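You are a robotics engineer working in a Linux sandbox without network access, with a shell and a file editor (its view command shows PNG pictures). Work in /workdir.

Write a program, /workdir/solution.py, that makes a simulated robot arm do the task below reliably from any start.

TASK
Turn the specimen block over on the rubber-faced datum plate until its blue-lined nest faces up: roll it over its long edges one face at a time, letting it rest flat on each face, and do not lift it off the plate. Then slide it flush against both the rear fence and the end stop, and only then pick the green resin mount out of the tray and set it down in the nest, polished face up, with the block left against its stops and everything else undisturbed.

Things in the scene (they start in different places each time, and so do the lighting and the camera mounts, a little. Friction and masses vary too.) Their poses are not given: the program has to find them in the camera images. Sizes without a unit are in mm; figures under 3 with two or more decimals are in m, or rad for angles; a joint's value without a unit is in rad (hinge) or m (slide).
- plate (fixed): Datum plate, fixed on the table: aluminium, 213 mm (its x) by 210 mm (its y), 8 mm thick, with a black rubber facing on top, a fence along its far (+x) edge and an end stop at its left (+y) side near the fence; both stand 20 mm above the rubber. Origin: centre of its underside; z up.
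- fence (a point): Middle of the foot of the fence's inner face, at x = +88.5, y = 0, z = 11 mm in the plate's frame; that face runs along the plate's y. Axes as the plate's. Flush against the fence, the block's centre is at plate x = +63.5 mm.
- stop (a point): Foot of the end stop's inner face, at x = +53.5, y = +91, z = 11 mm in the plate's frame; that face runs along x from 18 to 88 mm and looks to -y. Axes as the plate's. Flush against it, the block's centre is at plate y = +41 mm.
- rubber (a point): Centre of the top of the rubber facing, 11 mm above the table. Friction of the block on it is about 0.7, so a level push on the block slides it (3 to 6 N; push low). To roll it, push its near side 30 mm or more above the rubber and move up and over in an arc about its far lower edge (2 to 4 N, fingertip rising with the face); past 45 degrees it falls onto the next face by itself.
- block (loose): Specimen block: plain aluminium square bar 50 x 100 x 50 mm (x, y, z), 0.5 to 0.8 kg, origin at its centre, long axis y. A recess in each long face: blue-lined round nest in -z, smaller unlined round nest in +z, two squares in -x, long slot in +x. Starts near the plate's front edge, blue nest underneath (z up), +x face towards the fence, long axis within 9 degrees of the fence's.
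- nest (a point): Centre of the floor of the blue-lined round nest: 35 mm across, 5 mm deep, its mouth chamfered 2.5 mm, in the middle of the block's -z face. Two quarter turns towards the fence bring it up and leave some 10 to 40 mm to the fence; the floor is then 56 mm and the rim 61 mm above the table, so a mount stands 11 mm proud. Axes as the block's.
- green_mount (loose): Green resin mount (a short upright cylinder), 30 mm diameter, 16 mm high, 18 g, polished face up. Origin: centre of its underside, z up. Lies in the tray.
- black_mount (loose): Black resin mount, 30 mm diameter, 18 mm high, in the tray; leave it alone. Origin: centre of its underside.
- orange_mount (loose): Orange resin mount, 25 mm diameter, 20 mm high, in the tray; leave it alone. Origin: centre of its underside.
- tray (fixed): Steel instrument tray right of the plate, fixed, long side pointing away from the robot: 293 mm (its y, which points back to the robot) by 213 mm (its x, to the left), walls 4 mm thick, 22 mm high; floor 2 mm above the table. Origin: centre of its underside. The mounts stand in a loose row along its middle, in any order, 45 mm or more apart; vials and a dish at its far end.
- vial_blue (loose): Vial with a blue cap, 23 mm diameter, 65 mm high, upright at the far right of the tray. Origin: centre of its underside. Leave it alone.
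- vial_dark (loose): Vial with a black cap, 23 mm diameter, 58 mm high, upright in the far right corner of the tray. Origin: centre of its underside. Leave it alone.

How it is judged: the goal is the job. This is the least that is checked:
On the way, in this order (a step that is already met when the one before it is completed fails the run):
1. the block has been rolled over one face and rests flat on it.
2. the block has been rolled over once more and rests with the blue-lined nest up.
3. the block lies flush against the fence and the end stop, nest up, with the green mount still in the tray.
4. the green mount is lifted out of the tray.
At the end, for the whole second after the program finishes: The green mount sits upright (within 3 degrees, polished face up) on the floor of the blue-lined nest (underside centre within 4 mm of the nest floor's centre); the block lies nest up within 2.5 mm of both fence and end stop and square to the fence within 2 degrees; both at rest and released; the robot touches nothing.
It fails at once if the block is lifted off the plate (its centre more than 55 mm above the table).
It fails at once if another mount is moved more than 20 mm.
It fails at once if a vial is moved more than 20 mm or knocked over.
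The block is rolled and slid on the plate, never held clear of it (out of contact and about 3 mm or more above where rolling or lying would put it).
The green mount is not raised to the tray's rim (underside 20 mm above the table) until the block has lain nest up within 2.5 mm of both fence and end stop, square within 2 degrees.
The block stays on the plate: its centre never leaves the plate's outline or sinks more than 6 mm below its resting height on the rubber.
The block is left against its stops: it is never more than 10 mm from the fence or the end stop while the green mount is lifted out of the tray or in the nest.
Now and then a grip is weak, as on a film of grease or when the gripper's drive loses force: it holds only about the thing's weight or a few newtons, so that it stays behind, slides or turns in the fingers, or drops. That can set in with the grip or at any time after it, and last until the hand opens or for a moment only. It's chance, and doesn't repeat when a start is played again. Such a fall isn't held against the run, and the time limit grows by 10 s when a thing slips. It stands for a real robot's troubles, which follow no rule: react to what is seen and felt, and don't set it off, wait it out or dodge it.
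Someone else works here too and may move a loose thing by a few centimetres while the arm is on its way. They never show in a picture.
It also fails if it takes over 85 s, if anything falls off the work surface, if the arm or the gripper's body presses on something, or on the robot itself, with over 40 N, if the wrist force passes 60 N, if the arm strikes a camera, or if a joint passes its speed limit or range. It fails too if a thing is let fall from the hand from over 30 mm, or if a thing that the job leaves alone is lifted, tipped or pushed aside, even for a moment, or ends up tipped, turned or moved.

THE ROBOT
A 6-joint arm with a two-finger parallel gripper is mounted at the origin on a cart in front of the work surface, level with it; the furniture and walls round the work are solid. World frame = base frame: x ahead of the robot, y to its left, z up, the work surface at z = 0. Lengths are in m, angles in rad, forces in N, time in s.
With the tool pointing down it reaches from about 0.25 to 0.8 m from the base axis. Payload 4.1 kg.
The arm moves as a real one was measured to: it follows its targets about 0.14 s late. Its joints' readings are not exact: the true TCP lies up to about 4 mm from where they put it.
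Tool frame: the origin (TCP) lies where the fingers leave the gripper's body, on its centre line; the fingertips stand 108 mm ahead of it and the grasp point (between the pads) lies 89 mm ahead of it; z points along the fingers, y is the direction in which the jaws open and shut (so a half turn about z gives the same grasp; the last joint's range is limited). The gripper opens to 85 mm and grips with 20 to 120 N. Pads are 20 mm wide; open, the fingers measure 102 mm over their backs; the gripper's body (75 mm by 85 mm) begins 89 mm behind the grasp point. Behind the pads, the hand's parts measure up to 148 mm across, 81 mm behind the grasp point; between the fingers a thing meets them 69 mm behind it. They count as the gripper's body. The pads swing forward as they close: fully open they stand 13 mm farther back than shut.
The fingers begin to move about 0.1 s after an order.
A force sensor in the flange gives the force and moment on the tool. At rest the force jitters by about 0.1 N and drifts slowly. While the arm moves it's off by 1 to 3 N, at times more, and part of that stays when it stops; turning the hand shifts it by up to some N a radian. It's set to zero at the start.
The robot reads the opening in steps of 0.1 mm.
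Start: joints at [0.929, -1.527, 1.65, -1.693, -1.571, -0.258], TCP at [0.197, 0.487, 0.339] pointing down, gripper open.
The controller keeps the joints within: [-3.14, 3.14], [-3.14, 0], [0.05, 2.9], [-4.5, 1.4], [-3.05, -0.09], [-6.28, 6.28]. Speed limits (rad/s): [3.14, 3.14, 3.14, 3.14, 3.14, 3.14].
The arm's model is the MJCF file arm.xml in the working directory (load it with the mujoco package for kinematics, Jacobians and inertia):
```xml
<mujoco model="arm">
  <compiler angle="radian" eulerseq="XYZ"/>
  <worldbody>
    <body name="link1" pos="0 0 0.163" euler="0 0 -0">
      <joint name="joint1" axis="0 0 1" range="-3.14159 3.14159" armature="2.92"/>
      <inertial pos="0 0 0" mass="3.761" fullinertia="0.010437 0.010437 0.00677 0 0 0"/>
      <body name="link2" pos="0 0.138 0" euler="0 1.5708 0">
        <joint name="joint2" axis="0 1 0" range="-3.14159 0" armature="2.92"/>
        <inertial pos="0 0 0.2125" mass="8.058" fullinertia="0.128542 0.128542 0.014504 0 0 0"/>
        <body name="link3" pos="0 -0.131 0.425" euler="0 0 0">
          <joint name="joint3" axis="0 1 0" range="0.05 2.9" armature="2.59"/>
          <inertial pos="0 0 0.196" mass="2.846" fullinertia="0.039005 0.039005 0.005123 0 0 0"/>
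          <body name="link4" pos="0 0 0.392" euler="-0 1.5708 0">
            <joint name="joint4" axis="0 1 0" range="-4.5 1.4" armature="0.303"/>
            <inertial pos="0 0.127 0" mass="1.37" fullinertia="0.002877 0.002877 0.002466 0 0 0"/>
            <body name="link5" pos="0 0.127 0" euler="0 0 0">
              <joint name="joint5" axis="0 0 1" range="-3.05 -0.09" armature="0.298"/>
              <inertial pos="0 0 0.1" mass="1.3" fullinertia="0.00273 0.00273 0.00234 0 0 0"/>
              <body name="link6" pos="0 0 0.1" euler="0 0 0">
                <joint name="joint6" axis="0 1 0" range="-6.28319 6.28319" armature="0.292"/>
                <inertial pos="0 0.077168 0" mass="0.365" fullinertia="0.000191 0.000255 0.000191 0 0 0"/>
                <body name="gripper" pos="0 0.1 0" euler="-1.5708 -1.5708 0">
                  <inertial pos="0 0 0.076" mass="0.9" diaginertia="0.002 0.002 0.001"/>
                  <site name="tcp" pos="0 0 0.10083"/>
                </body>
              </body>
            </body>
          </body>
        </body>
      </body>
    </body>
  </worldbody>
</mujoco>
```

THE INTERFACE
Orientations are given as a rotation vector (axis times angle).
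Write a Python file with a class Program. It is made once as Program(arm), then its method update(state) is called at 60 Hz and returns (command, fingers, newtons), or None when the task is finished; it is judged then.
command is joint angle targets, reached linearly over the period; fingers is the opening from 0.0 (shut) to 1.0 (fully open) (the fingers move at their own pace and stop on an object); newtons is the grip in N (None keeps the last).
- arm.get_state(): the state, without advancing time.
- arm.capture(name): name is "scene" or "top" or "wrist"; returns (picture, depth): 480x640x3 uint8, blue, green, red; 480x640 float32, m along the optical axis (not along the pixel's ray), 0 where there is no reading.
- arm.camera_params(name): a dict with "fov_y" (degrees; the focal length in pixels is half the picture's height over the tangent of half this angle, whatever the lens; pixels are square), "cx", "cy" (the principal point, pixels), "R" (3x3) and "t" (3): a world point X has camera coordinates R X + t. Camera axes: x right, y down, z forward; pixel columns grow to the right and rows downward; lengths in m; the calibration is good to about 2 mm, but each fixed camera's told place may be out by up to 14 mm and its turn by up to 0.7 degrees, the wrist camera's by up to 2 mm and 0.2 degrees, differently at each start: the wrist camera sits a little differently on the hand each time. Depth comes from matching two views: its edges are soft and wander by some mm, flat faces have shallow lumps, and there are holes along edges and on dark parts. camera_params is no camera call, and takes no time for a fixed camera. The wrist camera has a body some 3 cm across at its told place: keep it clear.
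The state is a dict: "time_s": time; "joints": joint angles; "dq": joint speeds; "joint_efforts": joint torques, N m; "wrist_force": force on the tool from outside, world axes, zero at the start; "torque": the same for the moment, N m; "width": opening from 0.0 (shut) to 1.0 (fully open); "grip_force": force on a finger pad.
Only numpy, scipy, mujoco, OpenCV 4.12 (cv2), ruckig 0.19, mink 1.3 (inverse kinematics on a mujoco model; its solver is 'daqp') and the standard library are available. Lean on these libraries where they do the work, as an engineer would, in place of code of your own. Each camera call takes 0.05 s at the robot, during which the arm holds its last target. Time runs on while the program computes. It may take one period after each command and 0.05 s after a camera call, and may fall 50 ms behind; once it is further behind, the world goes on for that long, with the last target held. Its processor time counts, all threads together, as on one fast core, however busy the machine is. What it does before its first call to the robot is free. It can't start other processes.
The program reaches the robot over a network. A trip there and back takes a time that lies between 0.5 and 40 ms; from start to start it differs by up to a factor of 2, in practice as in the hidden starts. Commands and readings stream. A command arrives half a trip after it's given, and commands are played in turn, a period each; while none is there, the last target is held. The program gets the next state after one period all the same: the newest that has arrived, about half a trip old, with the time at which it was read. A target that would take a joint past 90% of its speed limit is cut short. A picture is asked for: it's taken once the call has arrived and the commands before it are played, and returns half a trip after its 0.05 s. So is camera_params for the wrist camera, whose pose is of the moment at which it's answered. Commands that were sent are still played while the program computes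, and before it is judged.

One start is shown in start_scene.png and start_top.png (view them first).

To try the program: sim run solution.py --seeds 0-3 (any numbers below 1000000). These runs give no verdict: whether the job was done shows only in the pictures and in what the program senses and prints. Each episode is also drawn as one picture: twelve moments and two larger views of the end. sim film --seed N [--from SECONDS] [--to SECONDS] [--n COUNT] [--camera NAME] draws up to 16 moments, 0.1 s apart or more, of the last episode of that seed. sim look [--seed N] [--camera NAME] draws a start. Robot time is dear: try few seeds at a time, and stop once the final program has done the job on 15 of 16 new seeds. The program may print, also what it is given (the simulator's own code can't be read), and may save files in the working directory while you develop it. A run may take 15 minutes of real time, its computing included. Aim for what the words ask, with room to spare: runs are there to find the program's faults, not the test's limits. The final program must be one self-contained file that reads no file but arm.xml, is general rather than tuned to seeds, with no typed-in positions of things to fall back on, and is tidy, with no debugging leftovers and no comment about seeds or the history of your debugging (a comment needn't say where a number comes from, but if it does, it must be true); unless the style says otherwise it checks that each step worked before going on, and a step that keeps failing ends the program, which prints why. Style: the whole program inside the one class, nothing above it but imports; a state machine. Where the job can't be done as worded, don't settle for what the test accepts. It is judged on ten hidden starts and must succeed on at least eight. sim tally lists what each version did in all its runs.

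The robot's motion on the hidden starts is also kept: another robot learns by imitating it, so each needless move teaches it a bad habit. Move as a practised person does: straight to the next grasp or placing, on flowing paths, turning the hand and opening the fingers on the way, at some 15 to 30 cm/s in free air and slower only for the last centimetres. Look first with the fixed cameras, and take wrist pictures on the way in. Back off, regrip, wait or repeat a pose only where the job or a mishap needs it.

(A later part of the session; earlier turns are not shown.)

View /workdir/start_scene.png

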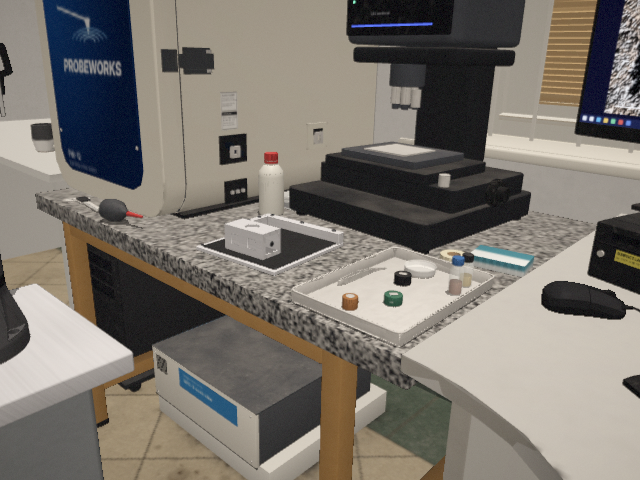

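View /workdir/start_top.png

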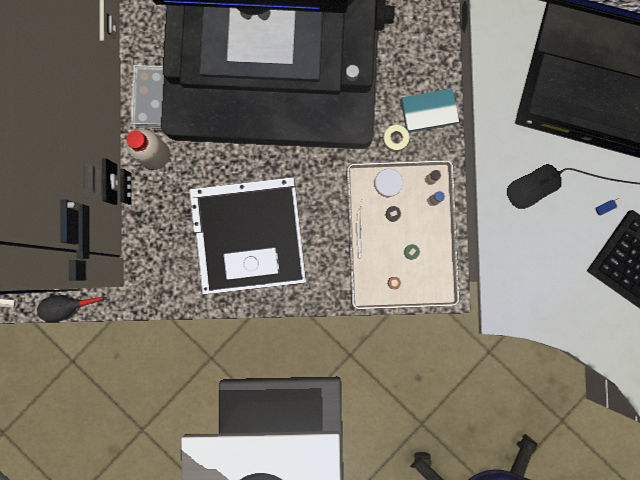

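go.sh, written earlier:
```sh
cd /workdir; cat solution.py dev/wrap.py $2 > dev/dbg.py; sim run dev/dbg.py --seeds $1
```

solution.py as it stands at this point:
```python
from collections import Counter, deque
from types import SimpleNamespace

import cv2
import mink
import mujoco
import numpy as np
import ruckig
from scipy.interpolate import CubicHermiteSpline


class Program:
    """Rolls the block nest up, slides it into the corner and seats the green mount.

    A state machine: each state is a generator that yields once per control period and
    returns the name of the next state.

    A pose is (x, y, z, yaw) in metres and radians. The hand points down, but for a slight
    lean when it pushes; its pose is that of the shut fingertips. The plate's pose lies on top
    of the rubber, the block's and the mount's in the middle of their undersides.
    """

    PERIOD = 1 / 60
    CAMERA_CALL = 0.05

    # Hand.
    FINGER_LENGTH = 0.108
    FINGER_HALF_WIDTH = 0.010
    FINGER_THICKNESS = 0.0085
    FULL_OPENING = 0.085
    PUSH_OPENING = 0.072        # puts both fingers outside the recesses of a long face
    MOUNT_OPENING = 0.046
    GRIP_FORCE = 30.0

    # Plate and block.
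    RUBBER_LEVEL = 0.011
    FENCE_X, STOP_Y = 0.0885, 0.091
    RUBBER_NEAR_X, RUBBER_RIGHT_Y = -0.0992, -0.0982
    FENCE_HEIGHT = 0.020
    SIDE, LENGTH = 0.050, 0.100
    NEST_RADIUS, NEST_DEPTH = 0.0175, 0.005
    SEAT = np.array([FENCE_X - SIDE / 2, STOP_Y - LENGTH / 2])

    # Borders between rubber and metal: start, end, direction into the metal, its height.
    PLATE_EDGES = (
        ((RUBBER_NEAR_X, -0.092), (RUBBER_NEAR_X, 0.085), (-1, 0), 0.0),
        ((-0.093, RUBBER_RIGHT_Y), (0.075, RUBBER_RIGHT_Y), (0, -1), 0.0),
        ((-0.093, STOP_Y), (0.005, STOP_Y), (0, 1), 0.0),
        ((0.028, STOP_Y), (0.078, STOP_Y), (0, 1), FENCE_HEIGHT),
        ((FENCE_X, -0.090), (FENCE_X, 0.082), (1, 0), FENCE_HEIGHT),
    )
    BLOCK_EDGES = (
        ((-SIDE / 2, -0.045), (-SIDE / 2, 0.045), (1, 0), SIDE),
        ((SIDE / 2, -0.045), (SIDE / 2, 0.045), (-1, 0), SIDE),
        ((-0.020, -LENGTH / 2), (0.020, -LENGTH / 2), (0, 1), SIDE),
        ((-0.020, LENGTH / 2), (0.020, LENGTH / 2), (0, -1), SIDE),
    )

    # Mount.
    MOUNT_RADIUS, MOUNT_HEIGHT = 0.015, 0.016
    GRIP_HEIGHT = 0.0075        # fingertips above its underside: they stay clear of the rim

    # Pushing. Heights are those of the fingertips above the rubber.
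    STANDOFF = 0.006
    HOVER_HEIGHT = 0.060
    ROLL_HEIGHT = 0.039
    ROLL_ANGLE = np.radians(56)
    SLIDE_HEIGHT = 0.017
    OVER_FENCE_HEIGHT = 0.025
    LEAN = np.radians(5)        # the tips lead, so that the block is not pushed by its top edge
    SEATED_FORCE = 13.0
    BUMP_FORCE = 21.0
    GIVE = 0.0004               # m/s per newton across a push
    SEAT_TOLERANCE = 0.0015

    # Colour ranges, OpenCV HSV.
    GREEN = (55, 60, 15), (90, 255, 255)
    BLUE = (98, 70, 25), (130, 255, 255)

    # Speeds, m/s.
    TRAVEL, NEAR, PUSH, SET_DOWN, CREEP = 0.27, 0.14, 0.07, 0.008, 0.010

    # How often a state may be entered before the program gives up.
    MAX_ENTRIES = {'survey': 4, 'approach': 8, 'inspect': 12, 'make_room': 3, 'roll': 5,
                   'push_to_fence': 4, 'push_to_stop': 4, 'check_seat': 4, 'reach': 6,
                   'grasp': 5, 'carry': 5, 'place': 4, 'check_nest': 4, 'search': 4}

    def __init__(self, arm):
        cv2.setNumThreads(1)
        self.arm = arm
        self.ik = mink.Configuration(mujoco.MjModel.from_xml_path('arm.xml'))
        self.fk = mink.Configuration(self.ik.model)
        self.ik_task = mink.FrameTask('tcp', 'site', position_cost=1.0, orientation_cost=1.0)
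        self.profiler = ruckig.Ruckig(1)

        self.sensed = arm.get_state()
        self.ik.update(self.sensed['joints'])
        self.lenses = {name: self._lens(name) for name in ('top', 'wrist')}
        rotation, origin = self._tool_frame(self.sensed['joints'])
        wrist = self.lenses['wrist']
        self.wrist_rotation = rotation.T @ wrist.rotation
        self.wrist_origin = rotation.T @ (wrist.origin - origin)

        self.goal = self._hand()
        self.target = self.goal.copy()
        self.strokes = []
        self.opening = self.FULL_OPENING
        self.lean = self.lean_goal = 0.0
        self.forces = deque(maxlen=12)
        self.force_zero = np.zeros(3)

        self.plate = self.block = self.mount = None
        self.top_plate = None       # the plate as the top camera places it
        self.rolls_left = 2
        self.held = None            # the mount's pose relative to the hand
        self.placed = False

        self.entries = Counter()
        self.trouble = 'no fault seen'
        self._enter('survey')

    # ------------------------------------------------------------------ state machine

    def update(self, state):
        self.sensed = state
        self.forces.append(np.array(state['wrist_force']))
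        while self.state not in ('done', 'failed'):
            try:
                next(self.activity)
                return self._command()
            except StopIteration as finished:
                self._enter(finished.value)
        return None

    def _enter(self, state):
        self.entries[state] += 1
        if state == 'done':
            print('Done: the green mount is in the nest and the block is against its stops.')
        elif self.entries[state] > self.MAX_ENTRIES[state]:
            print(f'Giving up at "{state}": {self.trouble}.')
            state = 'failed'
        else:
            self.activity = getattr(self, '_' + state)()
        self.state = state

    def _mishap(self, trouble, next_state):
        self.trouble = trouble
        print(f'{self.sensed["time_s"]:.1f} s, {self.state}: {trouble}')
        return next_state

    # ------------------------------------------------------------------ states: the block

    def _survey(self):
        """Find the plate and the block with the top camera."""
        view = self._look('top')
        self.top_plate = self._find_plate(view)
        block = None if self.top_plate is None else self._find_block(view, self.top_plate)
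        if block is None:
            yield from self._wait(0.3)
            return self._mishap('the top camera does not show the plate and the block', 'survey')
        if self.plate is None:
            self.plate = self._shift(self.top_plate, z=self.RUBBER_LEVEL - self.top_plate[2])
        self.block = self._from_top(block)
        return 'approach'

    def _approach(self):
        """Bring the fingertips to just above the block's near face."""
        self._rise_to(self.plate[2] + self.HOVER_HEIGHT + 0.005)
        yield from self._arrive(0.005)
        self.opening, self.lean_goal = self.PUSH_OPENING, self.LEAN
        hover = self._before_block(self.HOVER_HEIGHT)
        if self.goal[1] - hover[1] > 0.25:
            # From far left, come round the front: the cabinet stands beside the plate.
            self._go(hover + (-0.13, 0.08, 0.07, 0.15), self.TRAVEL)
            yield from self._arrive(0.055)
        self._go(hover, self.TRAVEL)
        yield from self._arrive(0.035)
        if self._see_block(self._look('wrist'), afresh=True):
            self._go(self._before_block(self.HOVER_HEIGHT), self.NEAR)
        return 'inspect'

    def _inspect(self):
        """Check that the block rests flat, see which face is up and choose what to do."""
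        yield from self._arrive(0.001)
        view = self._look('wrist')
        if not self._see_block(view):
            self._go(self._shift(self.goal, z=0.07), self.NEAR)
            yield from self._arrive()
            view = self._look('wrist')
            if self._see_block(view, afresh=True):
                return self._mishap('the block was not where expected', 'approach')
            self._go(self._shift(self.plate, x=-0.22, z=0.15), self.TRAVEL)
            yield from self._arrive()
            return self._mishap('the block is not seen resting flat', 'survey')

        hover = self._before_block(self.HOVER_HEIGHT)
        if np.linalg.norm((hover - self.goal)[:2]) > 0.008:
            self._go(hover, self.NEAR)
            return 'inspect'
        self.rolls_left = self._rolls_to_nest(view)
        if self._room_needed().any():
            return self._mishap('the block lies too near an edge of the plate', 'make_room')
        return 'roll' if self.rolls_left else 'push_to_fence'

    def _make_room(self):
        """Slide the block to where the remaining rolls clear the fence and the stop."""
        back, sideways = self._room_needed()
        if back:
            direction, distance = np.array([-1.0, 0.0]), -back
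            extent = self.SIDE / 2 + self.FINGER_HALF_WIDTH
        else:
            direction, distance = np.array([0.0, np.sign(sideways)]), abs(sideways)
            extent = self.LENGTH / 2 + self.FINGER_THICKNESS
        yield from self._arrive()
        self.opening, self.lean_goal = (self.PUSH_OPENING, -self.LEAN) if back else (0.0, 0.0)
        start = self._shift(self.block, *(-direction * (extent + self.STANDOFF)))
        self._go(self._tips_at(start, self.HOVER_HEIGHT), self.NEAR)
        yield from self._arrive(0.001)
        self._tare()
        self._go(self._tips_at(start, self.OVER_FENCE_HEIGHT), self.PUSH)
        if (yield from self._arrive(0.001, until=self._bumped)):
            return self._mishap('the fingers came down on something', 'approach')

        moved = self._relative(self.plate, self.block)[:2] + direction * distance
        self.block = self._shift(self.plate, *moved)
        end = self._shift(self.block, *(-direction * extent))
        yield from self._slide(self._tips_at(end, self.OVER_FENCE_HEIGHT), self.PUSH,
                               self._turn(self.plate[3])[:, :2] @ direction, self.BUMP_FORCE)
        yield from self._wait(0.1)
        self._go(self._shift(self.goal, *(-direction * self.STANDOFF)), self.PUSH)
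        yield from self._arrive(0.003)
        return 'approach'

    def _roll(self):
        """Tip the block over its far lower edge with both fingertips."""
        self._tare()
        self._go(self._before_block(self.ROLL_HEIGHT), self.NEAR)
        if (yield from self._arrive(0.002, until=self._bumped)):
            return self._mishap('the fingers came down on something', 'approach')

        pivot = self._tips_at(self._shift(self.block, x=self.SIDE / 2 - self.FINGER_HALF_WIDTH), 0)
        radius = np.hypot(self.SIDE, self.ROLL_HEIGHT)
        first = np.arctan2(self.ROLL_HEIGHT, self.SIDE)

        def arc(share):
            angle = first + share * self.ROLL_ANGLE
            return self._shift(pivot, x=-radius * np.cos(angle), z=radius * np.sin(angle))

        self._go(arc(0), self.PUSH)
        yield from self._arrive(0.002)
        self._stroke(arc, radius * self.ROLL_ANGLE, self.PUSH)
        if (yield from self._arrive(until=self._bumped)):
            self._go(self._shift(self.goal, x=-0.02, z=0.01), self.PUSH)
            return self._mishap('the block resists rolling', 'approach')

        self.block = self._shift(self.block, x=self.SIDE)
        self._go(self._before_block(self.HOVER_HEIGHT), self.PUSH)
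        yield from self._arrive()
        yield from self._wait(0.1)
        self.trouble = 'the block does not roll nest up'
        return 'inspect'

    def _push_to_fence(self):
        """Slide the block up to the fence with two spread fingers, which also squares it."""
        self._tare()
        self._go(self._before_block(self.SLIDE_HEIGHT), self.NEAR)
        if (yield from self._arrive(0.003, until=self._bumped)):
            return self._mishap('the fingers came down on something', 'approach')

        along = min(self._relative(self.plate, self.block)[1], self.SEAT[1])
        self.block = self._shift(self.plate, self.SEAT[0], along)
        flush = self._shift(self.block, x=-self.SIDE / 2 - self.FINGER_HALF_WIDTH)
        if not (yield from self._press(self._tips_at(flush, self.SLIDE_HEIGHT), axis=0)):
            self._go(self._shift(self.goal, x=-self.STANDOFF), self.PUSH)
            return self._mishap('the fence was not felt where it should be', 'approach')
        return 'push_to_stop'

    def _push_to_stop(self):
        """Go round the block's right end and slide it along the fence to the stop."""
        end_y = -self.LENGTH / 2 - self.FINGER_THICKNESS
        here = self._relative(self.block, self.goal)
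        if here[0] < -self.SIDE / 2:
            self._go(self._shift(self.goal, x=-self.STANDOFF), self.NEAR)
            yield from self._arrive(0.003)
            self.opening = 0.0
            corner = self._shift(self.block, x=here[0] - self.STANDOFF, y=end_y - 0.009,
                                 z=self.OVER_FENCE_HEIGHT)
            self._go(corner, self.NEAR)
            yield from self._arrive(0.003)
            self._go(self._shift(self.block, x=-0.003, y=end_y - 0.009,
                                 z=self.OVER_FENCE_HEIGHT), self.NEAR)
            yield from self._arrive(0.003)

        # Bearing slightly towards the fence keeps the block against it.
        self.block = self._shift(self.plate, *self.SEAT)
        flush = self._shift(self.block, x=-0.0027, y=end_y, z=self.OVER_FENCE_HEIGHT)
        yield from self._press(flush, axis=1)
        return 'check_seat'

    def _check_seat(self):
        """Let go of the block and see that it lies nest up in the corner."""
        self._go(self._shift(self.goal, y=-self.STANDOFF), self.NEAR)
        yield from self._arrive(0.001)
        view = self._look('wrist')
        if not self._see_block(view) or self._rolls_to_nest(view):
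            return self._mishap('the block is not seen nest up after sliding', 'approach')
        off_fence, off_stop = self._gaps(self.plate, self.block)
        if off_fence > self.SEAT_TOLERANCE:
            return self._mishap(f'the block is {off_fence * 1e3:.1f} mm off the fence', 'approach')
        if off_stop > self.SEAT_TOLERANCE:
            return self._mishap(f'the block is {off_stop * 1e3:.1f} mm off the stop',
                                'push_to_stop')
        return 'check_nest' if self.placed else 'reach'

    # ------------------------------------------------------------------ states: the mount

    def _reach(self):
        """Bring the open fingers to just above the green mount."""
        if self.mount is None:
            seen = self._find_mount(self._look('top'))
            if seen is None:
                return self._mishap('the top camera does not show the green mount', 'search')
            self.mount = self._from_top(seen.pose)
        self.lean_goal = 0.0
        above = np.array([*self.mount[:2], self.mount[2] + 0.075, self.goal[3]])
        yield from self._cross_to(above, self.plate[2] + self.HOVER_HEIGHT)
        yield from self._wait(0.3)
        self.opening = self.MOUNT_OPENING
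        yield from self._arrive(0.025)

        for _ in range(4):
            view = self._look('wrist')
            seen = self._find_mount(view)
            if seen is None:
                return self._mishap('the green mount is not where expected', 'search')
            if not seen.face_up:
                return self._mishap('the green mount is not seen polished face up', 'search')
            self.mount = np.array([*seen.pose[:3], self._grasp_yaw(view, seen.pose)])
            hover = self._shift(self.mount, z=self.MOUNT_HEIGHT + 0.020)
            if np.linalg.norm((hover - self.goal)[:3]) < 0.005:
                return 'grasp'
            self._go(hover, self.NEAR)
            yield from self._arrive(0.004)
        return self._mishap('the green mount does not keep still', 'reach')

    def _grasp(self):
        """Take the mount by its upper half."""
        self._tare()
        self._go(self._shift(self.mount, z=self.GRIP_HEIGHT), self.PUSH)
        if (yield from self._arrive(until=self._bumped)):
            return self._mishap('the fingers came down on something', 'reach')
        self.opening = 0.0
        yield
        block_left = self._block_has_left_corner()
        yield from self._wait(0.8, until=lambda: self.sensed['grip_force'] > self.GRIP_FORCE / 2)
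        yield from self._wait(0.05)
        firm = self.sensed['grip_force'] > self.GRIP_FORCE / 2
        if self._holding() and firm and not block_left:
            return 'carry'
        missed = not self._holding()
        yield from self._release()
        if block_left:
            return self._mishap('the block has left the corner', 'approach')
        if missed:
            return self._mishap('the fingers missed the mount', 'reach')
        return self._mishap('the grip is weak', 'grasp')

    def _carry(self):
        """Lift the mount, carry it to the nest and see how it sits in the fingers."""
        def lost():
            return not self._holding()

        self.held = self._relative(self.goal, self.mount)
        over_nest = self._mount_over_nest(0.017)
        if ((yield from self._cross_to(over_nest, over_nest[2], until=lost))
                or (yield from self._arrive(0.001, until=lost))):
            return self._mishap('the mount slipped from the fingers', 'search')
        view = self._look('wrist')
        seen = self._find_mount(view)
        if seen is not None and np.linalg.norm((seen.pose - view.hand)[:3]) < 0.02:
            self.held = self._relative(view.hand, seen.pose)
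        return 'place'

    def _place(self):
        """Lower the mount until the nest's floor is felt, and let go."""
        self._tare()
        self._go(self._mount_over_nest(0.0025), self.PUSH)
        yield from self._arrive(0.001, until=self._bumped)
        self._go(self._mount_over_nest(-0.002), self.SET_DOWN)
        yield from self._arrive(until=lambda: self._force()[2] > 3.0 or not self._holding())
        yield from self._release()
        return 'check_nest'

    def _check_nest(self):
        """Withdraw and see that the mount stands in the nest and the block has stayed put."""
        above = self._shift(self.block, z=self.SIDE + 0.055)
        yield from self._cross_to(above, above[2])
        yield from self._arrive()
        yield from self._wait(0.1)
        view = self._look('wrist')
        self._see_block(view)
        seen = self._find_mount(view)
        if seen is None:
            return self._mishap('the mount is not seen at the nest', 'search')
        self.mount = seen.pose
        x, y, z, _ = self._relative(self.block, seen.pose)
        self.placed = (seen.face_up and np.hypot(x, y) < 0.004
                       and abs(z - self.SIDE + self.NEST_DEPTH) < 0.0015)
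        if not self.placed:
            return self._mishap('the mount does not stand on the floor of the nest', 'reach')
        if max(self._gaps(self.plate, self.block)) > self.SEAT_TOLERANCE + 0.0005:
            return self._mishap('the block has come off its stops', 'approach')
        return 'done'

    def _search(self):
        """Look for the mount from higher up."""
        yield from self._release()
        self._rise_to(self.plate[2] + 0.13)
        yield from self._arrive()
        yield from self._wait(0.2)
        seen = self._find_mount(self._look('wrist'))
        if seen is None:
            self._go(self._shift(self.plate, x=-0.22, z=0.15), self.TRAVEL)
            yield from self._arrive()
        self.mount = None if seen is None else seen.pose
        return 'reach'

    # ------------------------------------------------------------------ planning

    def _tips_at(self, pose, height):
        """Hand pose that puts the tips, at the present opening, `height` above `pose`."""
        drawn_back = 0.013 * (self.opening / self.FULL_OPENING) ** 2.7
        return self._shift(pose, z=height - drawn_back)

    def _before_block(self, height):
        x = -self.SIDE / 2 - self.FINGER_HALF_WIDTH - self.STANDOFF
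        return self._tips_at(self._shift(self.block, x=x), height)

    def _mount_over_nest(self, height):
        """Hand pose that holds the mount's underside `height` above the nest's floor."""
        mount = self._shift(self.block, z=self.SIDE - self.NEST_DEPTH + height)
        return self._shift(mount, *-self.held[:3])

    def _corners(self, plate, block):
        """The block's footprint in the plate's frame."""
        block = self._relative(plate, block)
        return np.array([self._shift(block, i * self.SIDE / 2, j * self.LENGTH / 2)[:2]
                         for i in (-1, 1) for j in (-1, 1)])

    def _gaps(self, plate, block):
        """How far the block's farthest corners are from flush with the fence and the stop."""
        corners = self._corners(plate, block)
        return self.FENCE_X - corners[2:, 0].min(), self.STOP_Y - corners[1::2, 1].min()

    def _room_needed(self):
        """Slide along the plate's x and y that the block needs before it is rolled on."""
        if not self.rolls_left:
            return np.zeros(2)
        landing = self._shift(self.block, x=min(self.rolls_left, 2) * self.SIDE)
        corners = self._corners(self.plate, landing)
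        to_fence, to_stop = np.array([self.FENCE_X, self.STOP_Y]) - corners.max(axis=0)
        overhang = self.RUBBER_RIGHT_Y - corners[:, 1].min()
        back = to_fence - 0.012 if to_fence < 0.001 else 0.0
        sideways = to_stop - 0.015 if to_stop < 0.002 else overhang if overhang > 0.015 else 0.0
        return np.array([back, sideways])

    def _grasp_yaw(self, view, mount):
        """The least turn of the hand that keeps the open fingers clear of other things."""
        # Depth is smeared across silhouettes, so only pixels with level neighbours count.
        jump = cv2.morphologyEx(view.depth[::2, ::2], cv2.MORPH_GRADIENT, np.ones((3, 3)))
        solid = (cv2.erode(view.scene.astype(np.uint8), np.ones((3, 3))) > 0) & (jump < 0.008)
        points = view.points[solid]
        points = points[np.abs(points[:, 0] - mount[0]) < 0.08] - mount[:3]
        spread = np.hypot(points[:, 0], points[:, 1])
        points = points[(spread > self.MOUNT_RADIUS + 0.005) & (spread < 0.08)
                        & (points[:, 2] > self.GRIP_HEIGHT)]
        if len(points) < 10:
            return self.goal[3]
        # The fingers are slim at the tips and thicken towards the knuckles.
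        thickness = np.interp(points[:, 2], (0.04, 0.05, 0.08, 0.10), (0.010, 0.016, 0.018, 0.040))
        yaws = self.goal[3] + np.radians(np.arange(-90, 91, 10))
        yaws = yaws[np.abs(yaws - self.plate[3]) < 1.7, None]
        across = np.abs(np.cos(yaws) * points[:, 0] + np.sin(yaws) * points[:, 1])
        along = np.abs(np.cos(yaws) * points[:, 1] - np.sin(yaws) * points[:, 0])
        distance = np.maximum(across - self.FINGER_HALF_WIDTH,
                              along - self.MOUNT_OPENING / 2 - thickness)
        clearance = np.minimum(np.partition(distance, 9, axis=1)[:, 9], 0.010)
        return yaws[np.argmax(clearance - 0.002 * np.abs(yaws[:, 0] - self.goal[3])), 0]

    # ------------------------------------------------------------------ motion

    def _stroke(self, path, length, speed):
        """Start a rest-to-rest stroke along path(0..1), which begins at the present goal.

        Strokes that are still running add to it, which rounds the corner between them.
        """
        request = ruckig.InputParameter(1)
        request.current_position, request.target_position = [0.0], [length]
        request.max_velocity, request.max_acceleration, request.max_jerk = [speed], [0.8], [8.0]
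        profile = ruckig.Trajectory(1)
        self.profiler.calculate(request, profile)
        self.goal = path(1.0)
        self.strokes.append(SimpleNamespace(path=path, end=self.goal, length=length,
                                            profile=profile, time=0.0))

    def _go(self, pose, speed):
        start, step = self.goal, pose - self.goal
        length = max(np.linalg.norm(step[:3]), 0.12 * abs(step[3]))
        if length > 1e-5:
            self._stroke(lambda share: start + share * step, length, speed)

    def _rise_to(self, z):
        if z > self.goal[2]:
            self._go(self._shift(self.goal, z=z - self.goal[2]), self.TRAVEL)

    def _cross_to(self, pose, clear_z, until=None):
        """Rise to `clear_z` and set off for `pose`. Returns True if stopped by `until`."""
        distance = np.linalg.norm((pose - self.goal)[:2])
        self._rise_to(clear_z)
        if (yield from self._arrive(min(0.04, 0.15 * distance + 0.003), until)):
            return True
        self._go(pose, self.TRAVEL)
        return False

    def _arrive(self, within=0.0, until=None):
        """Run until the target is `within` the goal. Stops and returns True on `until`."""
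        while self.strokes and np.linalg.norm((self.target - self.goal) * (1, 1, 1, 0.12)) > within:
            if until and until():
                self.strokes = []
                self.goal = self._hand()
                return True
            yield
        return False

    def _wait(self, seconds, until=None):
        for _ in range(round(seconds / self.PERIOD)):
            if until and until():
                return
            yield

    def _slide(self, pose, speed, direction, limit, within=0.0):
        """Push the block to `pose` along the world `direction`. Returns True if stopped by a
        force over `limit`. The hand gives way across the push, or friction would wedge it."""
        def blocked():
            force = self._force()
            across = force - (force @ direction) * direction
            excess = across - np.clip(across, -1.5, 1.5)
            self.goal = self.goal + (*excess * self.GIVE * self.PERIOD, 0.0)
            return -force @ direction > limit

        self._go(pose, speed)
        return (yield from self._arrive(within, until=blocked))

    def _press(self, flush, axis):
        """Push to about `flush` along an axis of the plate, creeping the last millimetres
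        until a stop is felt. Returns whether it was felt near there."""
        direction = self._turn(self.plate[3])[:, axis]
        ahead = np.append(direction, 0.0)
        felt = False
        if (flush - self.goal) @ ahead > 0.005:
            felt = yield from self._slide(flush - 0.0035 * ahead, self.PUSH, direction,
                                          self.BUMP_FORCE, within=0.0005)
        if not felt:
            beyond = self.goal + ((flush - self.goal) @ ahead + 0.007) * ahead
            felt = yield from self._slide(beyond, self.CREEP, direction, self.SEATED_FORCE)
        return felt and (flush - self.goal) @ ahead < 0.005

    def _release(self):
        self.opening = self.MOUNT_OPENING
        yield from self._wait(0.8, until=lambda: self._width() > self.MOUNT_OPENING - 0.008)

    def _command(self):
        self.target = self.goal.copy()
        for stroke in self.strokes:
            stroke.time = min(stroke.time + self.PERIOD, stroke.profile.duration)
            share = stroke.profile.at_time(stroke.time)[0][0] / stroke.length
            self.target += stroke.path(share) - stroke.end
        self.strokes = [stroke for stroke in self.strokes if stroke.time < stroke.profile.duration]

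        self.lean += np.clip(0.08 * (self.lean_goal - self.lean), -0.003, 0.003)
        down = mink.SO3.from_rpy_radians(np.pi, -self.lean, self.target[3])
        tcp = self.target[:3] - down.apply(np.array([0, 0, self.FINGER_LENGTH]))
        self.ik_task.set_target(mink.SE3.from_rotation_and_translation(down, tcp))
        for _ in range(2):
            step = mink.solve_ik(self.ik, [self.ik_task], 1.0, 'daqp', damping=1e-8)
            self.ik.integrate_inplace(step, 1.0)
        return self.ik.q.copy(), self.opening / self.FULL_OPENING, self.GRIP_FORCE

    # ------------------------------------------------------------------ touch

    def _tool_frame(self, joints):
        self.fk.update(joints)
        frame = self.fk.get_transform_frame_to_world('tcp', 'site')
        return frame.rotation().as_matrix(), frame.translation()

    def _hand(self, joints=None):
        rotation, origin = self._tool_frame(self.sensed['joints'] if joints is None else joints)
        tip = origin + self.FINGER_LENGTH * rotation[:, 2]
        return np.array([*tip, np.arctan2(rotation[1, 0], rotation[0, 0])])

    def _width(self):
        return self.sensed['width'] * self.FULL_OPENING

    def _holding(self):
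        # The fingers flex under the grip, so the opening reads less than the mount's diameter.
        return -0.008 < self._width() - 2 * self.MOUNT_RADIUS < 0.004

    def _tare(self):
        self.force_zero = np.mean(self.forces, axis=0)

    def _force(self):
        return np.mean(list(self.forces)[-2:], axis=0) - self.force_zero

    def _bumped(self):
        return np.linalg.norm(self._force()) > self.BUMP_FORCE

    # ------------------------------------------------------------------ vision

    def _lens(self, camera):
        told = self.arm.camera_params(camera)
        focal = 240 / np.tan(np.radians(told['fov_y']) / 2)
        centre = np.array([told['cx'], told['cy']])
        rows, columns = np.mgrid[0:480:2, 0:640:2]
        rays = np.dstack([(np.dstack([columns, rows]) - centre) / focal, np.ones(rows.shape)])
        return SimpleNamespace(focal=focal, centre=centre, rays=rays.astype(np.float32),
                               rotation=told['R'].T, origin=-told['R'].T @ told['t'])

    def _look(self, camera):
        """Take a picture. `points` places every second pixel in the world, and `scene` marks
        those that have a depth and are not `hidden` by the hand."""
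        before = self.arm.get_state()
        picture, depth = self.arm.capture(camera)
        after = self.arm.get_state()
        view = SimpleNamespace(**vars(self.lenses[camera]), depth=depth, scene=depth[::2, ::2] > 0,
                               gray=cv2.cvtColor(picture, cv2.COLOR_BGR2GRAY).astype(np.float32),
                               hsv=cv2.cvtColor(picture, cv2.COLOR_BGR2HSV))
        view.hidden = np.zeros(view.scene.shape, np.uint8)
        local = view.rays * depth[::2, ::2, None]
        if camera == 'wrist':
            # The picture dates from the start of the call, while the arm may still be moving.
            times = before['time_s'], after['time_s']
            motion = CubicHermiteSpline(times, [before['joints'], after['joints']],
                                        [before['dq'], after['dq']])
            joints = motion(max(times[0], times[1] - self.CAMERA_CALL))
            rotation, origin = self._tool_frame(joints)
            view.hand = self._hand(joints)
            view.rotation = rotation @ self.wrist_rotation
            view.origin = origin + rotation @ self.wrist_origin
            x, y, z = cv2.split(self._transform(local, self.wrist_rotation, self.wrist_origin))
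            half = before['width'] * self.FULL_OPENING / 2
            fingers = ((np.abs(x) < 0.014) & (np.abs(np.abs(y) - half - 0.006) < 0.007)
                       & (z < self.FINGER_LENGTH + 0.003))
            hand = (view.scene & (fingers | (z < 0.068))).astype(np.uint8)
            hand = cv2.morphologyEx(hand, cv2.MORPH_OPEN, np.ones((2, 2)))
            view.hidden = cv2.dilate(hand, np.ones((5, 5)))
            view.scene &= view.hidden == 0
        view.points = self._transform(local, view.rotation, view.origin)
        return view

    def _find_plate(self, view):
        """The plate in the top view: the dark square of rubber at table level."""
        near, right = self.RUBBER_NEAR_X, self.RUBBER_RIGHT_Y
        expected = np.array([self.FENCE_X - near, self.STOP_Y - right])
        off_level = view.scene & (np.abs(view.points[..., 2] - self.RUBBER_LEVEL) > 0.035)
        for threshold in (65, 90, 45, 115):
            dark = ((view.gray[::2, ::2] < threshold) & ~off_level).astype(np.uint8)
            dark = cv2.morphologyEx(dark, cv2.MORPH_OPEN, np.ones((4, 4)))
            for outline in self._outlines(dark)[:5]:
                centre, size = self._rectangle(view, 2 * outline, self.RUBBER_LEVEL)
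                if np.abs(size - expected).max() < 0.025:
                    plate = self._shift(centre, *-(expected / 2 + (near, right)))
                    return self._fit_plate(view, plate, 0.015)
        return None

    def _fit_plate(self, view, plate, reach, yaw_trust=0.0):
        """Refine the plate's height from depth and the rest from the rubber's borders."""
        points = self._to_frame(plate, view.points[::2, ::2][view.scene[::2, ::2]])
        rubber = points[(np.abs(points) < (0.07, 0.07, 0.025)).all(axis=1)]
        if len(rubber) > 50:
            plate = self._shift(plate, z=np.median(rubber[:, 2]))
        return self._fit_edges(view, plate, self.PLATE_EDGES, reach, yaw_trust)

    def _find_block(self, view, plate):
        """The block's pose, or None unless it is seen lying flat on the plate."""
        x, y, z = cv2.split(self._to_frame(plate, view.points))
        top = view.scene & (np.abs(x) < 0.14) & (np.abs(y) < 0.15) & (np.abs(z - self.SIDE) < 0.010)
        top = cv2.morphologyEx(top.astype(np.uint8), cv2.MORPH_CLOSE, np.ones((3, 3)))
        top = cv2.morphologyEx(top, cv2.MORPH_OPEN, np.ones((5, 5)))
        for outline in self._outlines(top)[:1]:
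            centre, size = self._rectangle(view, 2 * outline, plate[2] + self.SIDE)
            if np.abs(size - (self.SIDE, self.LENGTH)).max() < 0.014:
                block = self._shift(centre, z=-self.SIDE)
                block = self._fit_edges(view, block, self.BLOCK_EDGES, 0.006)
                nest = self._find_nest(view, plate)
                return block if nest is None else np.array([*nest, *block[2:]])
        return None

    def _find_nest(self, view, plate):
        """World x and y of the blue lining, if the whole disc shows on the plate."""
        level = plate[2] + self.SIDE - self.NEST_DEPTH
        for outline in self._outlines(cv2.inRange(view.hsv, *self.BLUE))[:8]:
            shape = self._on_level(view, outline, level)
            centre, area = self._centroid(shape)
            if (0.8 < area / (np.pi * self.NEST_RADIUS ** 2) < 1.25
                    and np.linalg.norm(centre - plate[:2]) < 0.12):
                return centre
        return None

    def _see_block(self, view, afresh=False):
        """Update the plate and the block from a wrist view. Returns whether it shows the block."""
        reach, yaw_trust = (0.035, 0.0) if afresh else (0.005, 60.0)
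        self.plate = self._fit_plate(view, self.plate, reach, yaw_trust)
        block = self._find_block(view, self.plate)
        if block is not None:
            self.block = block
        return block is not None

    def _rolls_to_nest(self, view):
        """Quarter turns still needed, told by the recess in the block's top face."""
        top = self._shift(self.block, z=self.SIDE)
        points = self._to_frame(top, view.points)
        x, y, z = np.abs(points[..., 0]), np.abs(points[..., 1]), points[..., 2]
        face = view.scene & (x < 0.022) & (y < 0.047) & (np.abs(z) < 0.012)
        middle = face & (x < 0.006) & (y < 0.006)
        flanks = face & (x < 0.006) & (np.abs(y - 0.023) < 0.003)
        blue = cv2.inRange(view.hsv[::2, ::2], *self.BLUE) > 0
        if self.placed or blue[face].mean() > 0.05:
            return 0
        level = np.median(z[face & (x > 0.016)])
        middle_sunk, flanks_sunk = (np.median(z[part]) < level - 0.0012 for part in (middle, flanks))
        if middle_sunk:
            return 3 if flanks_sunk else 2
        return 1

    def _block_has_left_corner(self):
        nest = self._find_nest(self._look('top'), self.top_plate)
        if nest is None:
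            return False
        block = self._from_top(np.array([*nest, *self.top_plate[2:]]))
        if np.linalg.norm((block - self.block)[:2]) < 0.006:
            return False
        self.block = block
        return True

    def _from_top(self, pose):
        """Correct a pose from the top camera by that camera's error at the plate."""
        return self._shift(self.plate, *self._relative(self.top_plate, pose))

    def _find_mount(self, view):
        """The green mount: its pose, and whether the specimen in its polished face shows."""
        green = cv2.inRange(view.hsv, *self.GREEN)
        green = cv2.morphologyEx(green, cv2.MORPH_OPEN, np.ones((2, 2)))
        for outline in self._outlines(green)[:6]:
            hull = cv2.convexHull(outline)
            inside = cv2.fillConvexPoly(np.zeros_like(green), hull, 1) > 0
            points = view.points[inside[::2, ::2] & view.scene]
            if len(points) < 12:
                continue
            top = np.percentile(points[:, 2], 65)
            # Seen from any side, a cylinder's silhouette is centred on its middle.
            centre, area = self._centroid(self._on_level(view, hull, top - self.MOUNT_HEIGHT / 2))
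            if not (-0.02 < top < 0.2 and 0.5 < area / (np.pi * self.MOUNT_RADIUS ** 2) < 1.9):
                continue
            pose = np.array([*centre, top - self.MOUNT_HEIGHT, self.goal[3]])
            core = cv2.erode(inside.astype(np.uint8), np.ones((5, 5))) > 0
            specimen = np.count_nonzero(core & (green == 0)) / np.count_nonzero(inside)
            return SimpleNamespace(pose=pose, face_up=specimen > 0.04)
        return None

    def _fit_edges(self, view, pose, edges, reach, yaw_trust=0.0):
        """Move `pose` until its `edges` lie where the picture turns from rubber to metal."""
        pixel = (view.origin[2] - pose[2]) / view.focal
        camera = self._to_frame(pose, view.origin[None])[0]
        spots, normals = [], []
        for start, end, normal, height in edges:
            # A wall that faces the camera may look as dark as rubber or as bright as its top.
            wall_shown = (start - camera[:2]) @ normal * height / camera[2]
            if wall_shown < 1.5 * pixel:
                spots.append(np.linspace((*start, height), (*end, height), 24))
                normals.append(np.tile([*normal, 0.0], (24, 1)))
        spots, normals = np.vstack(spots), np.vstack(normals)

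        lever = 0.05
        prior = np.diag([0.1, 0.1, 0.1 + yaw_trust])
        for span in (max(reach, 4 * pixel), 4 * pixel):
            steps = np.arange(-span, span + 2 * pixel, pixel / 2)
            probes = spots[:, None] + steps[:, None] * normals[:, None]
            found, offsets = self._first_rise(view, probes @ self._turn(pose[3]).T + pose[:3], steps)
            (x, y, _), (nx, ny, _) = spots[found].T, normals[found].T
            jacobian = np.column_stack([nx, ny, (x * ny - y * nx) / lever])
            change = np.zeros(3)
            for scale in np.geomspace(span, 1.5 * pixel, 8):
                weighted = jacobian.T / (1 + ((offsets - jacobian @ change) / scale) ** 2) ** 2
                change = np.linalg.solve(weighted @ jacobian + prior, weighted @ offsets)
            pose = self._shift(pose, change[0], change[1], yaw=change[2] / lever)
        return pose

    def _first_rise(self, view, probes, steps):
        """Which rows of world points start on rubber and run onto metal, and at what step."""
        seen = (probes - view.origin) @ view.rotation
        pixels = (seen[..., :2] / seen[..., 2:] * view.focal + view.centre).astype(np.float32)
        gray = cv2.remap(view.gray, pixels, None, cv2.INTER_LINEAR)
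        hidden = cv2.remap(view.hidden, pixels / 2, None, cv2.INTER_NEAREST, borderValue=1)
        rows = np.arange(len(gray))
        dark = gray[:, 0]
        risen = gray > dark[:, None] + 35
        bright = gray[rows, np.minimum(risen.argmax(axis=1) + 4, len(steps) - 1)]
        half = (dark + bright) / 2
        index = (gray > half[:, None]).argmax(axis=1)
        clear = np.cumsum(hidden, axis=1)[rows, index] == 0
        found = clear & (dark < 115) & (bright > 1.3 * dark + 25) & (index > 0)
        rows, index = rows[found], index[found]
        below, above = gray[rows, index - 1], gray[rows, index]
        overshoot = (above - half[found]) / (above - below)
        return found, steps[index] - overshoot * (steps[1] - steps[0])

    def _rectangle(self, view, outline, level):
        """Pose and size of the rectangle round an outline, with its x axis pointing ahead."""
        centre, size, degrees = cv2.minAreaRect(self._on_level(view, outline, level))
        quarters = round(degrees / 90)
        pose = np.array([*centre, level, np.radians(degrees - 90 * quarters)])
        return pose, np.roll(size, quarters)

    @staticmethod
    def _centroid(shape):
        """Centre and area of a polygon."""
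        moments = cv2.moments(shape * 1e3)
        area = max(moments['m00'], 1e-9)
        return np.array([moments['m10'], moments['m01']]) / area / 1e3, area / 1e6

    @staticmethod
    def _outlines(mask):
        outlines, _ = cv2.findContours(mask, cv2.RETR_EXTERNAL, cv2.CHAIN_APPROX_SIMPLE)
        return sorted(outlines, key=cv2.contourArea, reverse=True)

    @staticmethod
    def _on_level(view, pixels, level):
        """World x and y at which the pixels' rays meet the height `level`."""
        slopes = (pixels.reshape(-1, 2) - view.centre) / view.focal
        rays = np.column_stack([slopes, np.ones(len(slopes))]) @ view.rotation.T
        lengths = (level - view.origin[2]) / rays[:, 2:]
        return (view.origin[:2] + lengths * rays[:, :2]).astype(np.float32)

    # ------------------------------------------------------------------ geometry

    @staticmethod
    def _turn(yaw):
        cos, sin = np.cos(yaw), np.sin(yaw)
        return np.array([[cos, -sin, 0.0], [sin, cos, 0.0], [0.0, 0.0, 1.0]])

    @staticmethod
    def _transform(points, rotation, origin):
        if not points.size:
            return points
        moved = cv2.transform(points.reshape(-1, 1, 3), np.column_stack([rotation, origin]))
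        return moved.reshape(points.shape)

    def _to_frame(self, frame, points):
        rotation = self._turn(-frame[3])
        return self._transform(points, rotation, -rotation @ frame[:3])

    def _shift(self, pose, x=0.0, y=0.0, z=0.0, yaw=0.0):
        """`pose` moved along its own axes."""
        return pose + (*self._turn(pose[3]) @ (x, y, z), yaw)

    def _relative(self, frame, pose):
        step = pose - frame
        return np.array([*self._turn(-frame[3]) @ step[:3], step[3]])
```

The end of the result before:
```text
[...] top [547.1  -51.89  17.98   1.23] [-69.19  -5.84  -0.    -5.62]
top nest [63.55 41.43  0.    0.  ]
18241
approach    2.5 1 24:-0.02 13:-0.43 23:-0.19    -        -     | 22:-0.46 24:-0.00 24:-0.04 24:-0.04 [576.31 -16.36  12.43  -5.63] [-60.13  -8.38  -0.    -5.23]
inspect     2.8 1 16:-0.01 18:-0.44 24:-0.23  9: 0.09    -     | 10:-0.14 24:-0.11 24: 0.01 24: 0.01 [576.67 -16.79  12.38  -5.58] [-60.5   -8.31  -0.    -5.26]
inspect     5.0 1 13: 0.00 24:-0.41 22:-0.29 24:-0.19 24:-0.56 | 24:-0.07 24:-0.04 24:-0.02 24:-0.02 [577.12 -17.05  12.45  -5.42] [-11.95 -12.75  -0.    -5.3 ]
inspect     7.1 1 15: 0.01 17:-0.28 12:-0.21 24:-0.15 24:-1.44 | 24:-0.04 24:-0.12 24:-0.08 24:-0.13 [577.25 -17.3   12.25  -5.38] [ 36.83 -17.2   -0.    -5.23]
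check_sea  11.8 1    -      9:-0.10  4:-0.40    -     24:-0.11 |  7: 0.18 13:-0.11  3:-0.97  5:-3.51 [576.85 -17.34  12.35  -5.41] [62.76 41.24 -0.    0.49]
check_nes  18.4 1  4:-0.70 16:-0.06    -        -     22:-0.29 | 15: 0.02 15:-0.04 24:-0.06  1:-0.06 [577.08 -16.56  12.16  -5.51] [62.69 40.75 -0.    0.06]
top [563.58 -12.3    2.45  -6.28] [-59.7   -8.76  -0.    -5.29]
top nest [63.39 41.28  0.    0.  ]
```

```bash
cd /workdir; python - <<'E'
s=open('solution.py').read()
def rep(a,b):
    global s
    assert s.count(a)==1,(a,s.count(a)); s=s.replace(a,b)
def sect(a,b,new):
    global s
    i=s.index(a);j=s.index(b,i);s=s[:i]+new+s[j:]
rep("SEAT_TOLERANCE = 0.0015","SEAT_TOLERANCE = 0.002")
rep("self.SEAT_TOLERANCE + 0.0005","self.SEAT_TOLERANCE")
sect("        end_y = -self.LENGTH / 2","        # Bearing slightly",'''        end_y = -self.LENGTH / 2 - self.FINGER_THICKNESS
        start = self._shift(self.block, x=-0.003, y=end_y - 0.009, z=self.OVER_FENCE_HEIGHT)
        behind = self._relative(start, self.goal)[0] - self.STANDOFF
        if behind < -self.SIDE / 2:
            self._go(self._shift(self.goal, x=-self.STANDOFF), self.NEAR)
            yield from self._arrive(0.003)
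            self.opening = 0.0
            self._go(self._shift(start, x=behind), self.NEAR)
            yield from self._arrive(0.003)
        self._go(start, self.NEAR)
        yield from self._arrive(0.003)

''')
rep("""        self._go(self._shift(self.goal, y=-self.STANDOFF), self.NEAR)
        yield from self._arrive(0.001)
""","""        self._go(self._shift(self.goal, y=-self.STANDOFF), self.NEAR)
        yield from self._arrive(0.004)
        self._go(self._shift(self.goal, y=-0.008, z=0.045), self.NEAR)
        yield from self._arrive(0.001)
""")
open('solution.py','w').write(s)
E
sh dev/go.sh 1,5,6,7,8
```

```text
seed 1: ran (20.86 s, 0.06 s of it while the program computed)
  peaks (forces smoothed over 0.04 s; joint_speed as a share of its limit): {'wrist_N': 21.9, 'joint_speed': 0.27}
  printed:
    2.75 roll block [-65.6, -6.6, -0.0, -1.4] plate [561.8, 22.2, 13.7, 6.3] rolls 2 gaps [130.4  48.2]
    4.88 roll block [-17.0, -7.8, -0.0, -1.5] plate [562.3, 22.0, 13.8, 6.3] rolls 1 gaps [81.9 49.5]
    7.02 push_to_fence block [31.6, -9.1, -0.0, -1.5] plate [562.6, 22.0, 13.6, 6.3] rolls 0 gaps [33.2 50.7]
    8.86 push_to_stop hand [-34.2, -0.0, 9.0, -0.0]
    11.57 check_seat hand [-3.1, -59.5, 25.1, -0.1]
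    12.22 reach block [63.2, 41.6, -0.0, 0.1] plate [562.1, 21.7, 13.7, 6.3] rolls 0 gaps [ 0.3 -0.5]
    14.40 grasp mount [520.9, -324.9, 4.7, 6.2]
    15.37 carry w 0.0266 g 30.2
    17.57 place held [0.3, 2.6, -8.0, -0.0]
    18.61 check_nest hand [-0.3, -2.6, 53.2, -0.0]
    19.43 done mount in block [-0.6, -0.1, 45.4, 0.1] {'face_up': np.True_}
    Done: the green mount is in the nest and the block is against its stops.
    log 18552_555
seed 5: ran (20.24 s)
  peaks (forces smoothed over 0.04 s; joint_speed as a share of its limit): {'wrist_N': 20.42, 'joint_speed': 0.26}
  printed:
    2.73 roll block [-70.4, -8.0, -0.0, -7.4] plate [573.4, 7.4, 12.9, -3.0] rolls 2 gaps [140.5  52.7]
    4.87 roll block [-21.3, -14.6, -0.0, -7.5] plate [573.9, 7.4, 12.9, -2.9] rolls 1 gaps [91.5 59.2]
    7.00 push_to_fence block [29.1, -21.3, -0.0, -7.6] plate [574.0, 7.4, 12.7, -3.0] rolls 0 gaps [41.2 66. ]
    8.63 push_to_stop hand [-36.7, 0.0, 9.0, -0.0]
    11.78 check_seat hand [-3.0, -57.2, 25.0, -0.1]
    12.43 reach block [63.0, 41.7, -0.0, -0.0] plate [573.7, 7.6, 12.8, -3.0] rolls 0 gaps [ 0.5 -0.7]
    14.16 grasp mount [586.5, -285.8, 3.5, -3.0]
    15.12 carry w 0.0268 g 30.5
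    17.06 place held [-0.4, 0.3, -7.9, -0.0]
    18.13 check_nest hand [0.4, -0.3, 52.8, -0.0]
    18.87 done mount in block [1.1, 0.2, 45.5, 0.0] {'face_up': np.True_}
    Done: the green mount is in the nest and the block is against its stops.
    log 18554_557
seed 6: ran (21.75 s, 0.05 s of it while the program computed)
  peaks (forces smoothed over 0.04 s; joint_speed as a share of its limit): {'wrist_N': 21.71, 'joint_speed': 0.27}
  printed:
    2.89 roll block [-53.7, 1.8, -0.0, -2.7] plate [563.5, -31.5, 14.8, -1.7] rolls 2 gaps [119.6  40.4]
    5.02 roll block [-5.6, -0.5, -0.0, -2.7] plate [563.8, -31.7, 14.9, -1.6] rolls 1 gaps [71.5 42.8]
    7.15 push_to_fence block [42.9, -2.9, -0.0, -2.7] plate [563.9, -31.8, 14.6, -1.6] rolls 0 gaps [22.9 45.1]
    8.78 push_to_stop hand [-34.6, -0.0, 8.9, -0.0]
    11.60 check_seat hand [-3.0, -57.6, 25.0, -0.1]
    12.25 reach block [63.2, 41.6, -0.0, 0.1] plate [563.7, -32.0, 14.9, -1.6] rolls 0 gaps [ 0.4 -0.6]
    13.7 s, reach: the green mount is not where expected
    14.60 reach block [63.2, 41.6, -0.0, 0.1] plate [563.7, -32.0, 14.9, -1.6] rolls 0 gaps [ 0.4 -0.6]
    15.55 grasp mount [445.8, -312.2, 5.4, -1.7]
    16.49 carry w 0.0266 g 29.6
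    18.54 place held [-0.5, 0.3, -8.1, -0.0]
    19.61 check_nest hand [0.5, -0.3, 53.0, 0.0]
    20.34 done mount in block [0.5, 0.1, 45.4, 0.3] {'face_up': np.True_}
    Done: the green mount is in the nest and the block is against its stops.
    log 18562_556
seed 7: ran (20.15 s)
  peaks (forces smoothed over 0.04 s; joint_speed as a share of its limit): {'wrist_N': 22.69, 'joint_speed': 0.25}
  printed:
    2.67 roll block [-65.6, 11.4, -0.0, 5.2] plate [565.8, 16.8, 12.5, -3.8] rolls 2 gaps [133.8  32.1]
    4.80 roll block [-16.6, 16.0, -0.0, 5.4] plate [565.9, 16.6, 12.6, -3.8] rolls 1 gaps [84.9 27.5]
    6.93 push_to_fence block [32.7, 20.6, -0.0, 5.3] plate [565.7, 16.4, 12.5, -3.8] rolls 0 gaps [35.6 22.9]
    8.83 push_to_stop hand [-33.6, 0.1, 8.9, 0.0]
    11.25 check_seat hand [-3.0, -58.4, 25.1, -0.1]
    11.90 reach block [62.4, 42.3, -0.0, 0.3] plate [566.6, 16.2, 12.6, -3.9] rolls 0 gaps [ 1.4 -1.2]
    13.86 grasp mount [458.1, -297.1, 3.3, -3.9]
    14.82 carry w 0.0268 g 30.0
    16.96 place held [-0.4, 1.4, -7.8, -0.0]
    17.99 check_nest hand [0.4, -1.4, 53.2, -0.0]
    18.77 done mount in block [0.6, 0.9, 45.6, 0.0] {'face_up': np.True_}
    Done: the green mount is in the nest and the block is against its stops.
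    log 18555_562
seed 8: ran (25.81 s, 0.07 s of it while the program computed)
  peaks (forces smoothed over 0.04 s; joint_speed as a share of its limit): {'wrist_N': 20.54, 'joint_speed': 0.26}
  printed:
    2.77 roll block [-56.0, -7.6, -0.0, -2.0] plate [558.3, 23.6, 13.7, 3.9] rolls 2 gaps [121.3  49.5]
    4.90 roll block [-7.1, -9.4, -0.0, -2.1] plate [557.4, 24.1, 14.0, 4.0] rolls 1 gaps [72.5 51.4]
    7.03 push_to_fence block [41.7, -11.2, -0.0, -2.1] plate [557.4, 24.1, 13.8, 4.0] rolls 0 gaps [23.7 53.2]
    8.69 push_to_stop hand [-34.5, -0.0, 9.0, -0.0]
    11.54 check_seat hand [-3.0, -58.4, 25.1, -0.1]
    12.19 reach block [62.9, 41.9, -0.0, -0.1] plate [557.2, 24.0, 13.9, 3.9] rolls 0 gaps [ 0.6 -0.9]
    13.7 s, reach: the green mount is not where expected
    14.68 reach block [62.9, 41.9, -0.0, -0.1] plate [557.2, 24.0, 13.9, 3.9] rolls 0 gaps [ 0.6 -0.9]
    15.60 grasp mount [453.0, -299.2, 3.5, 3.9]
    16.57 carry w 0.0268 g 29.9
    17.0 s, carry: the mount slipped from the fingers
    18.43 reach block [62.9, 41.9, -0.0, -0.1] plate [557.2, 24.0, 13.9, 3.9] rolls 0 gaps [ 0.6 -0.9]
    19.35 grasp mount [452.7, -297.4, 3.5, 3.9]
    20.32 carry w 0.0268 g 29.9
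    22.52 place held [-0.6, 1.5, -6.9, -0.0]
    23.57 check_nest hand [0.6, -1.5, 52.1, -0.0]
    24.38 done mount in block [0.4, -0.0, 45.2, -0.2] {'face_up': np.True_}
    Done: the green mount is in the nest and the block is against its stops.
    log 18720_588
seed 1 drawn, picture: /workdir/pics/film_18_1.png
seed 5 drawn, picture: /workdir/pics/film_18_5.png
seed 6 drawn, picture: /workdir/pics/film_18_6.png
seed 7 drawn, picture: /workdir/pics/film_18_7.png
seed 8 drawn, picture: /workdir/pics/film_18_8.png
5 run
```

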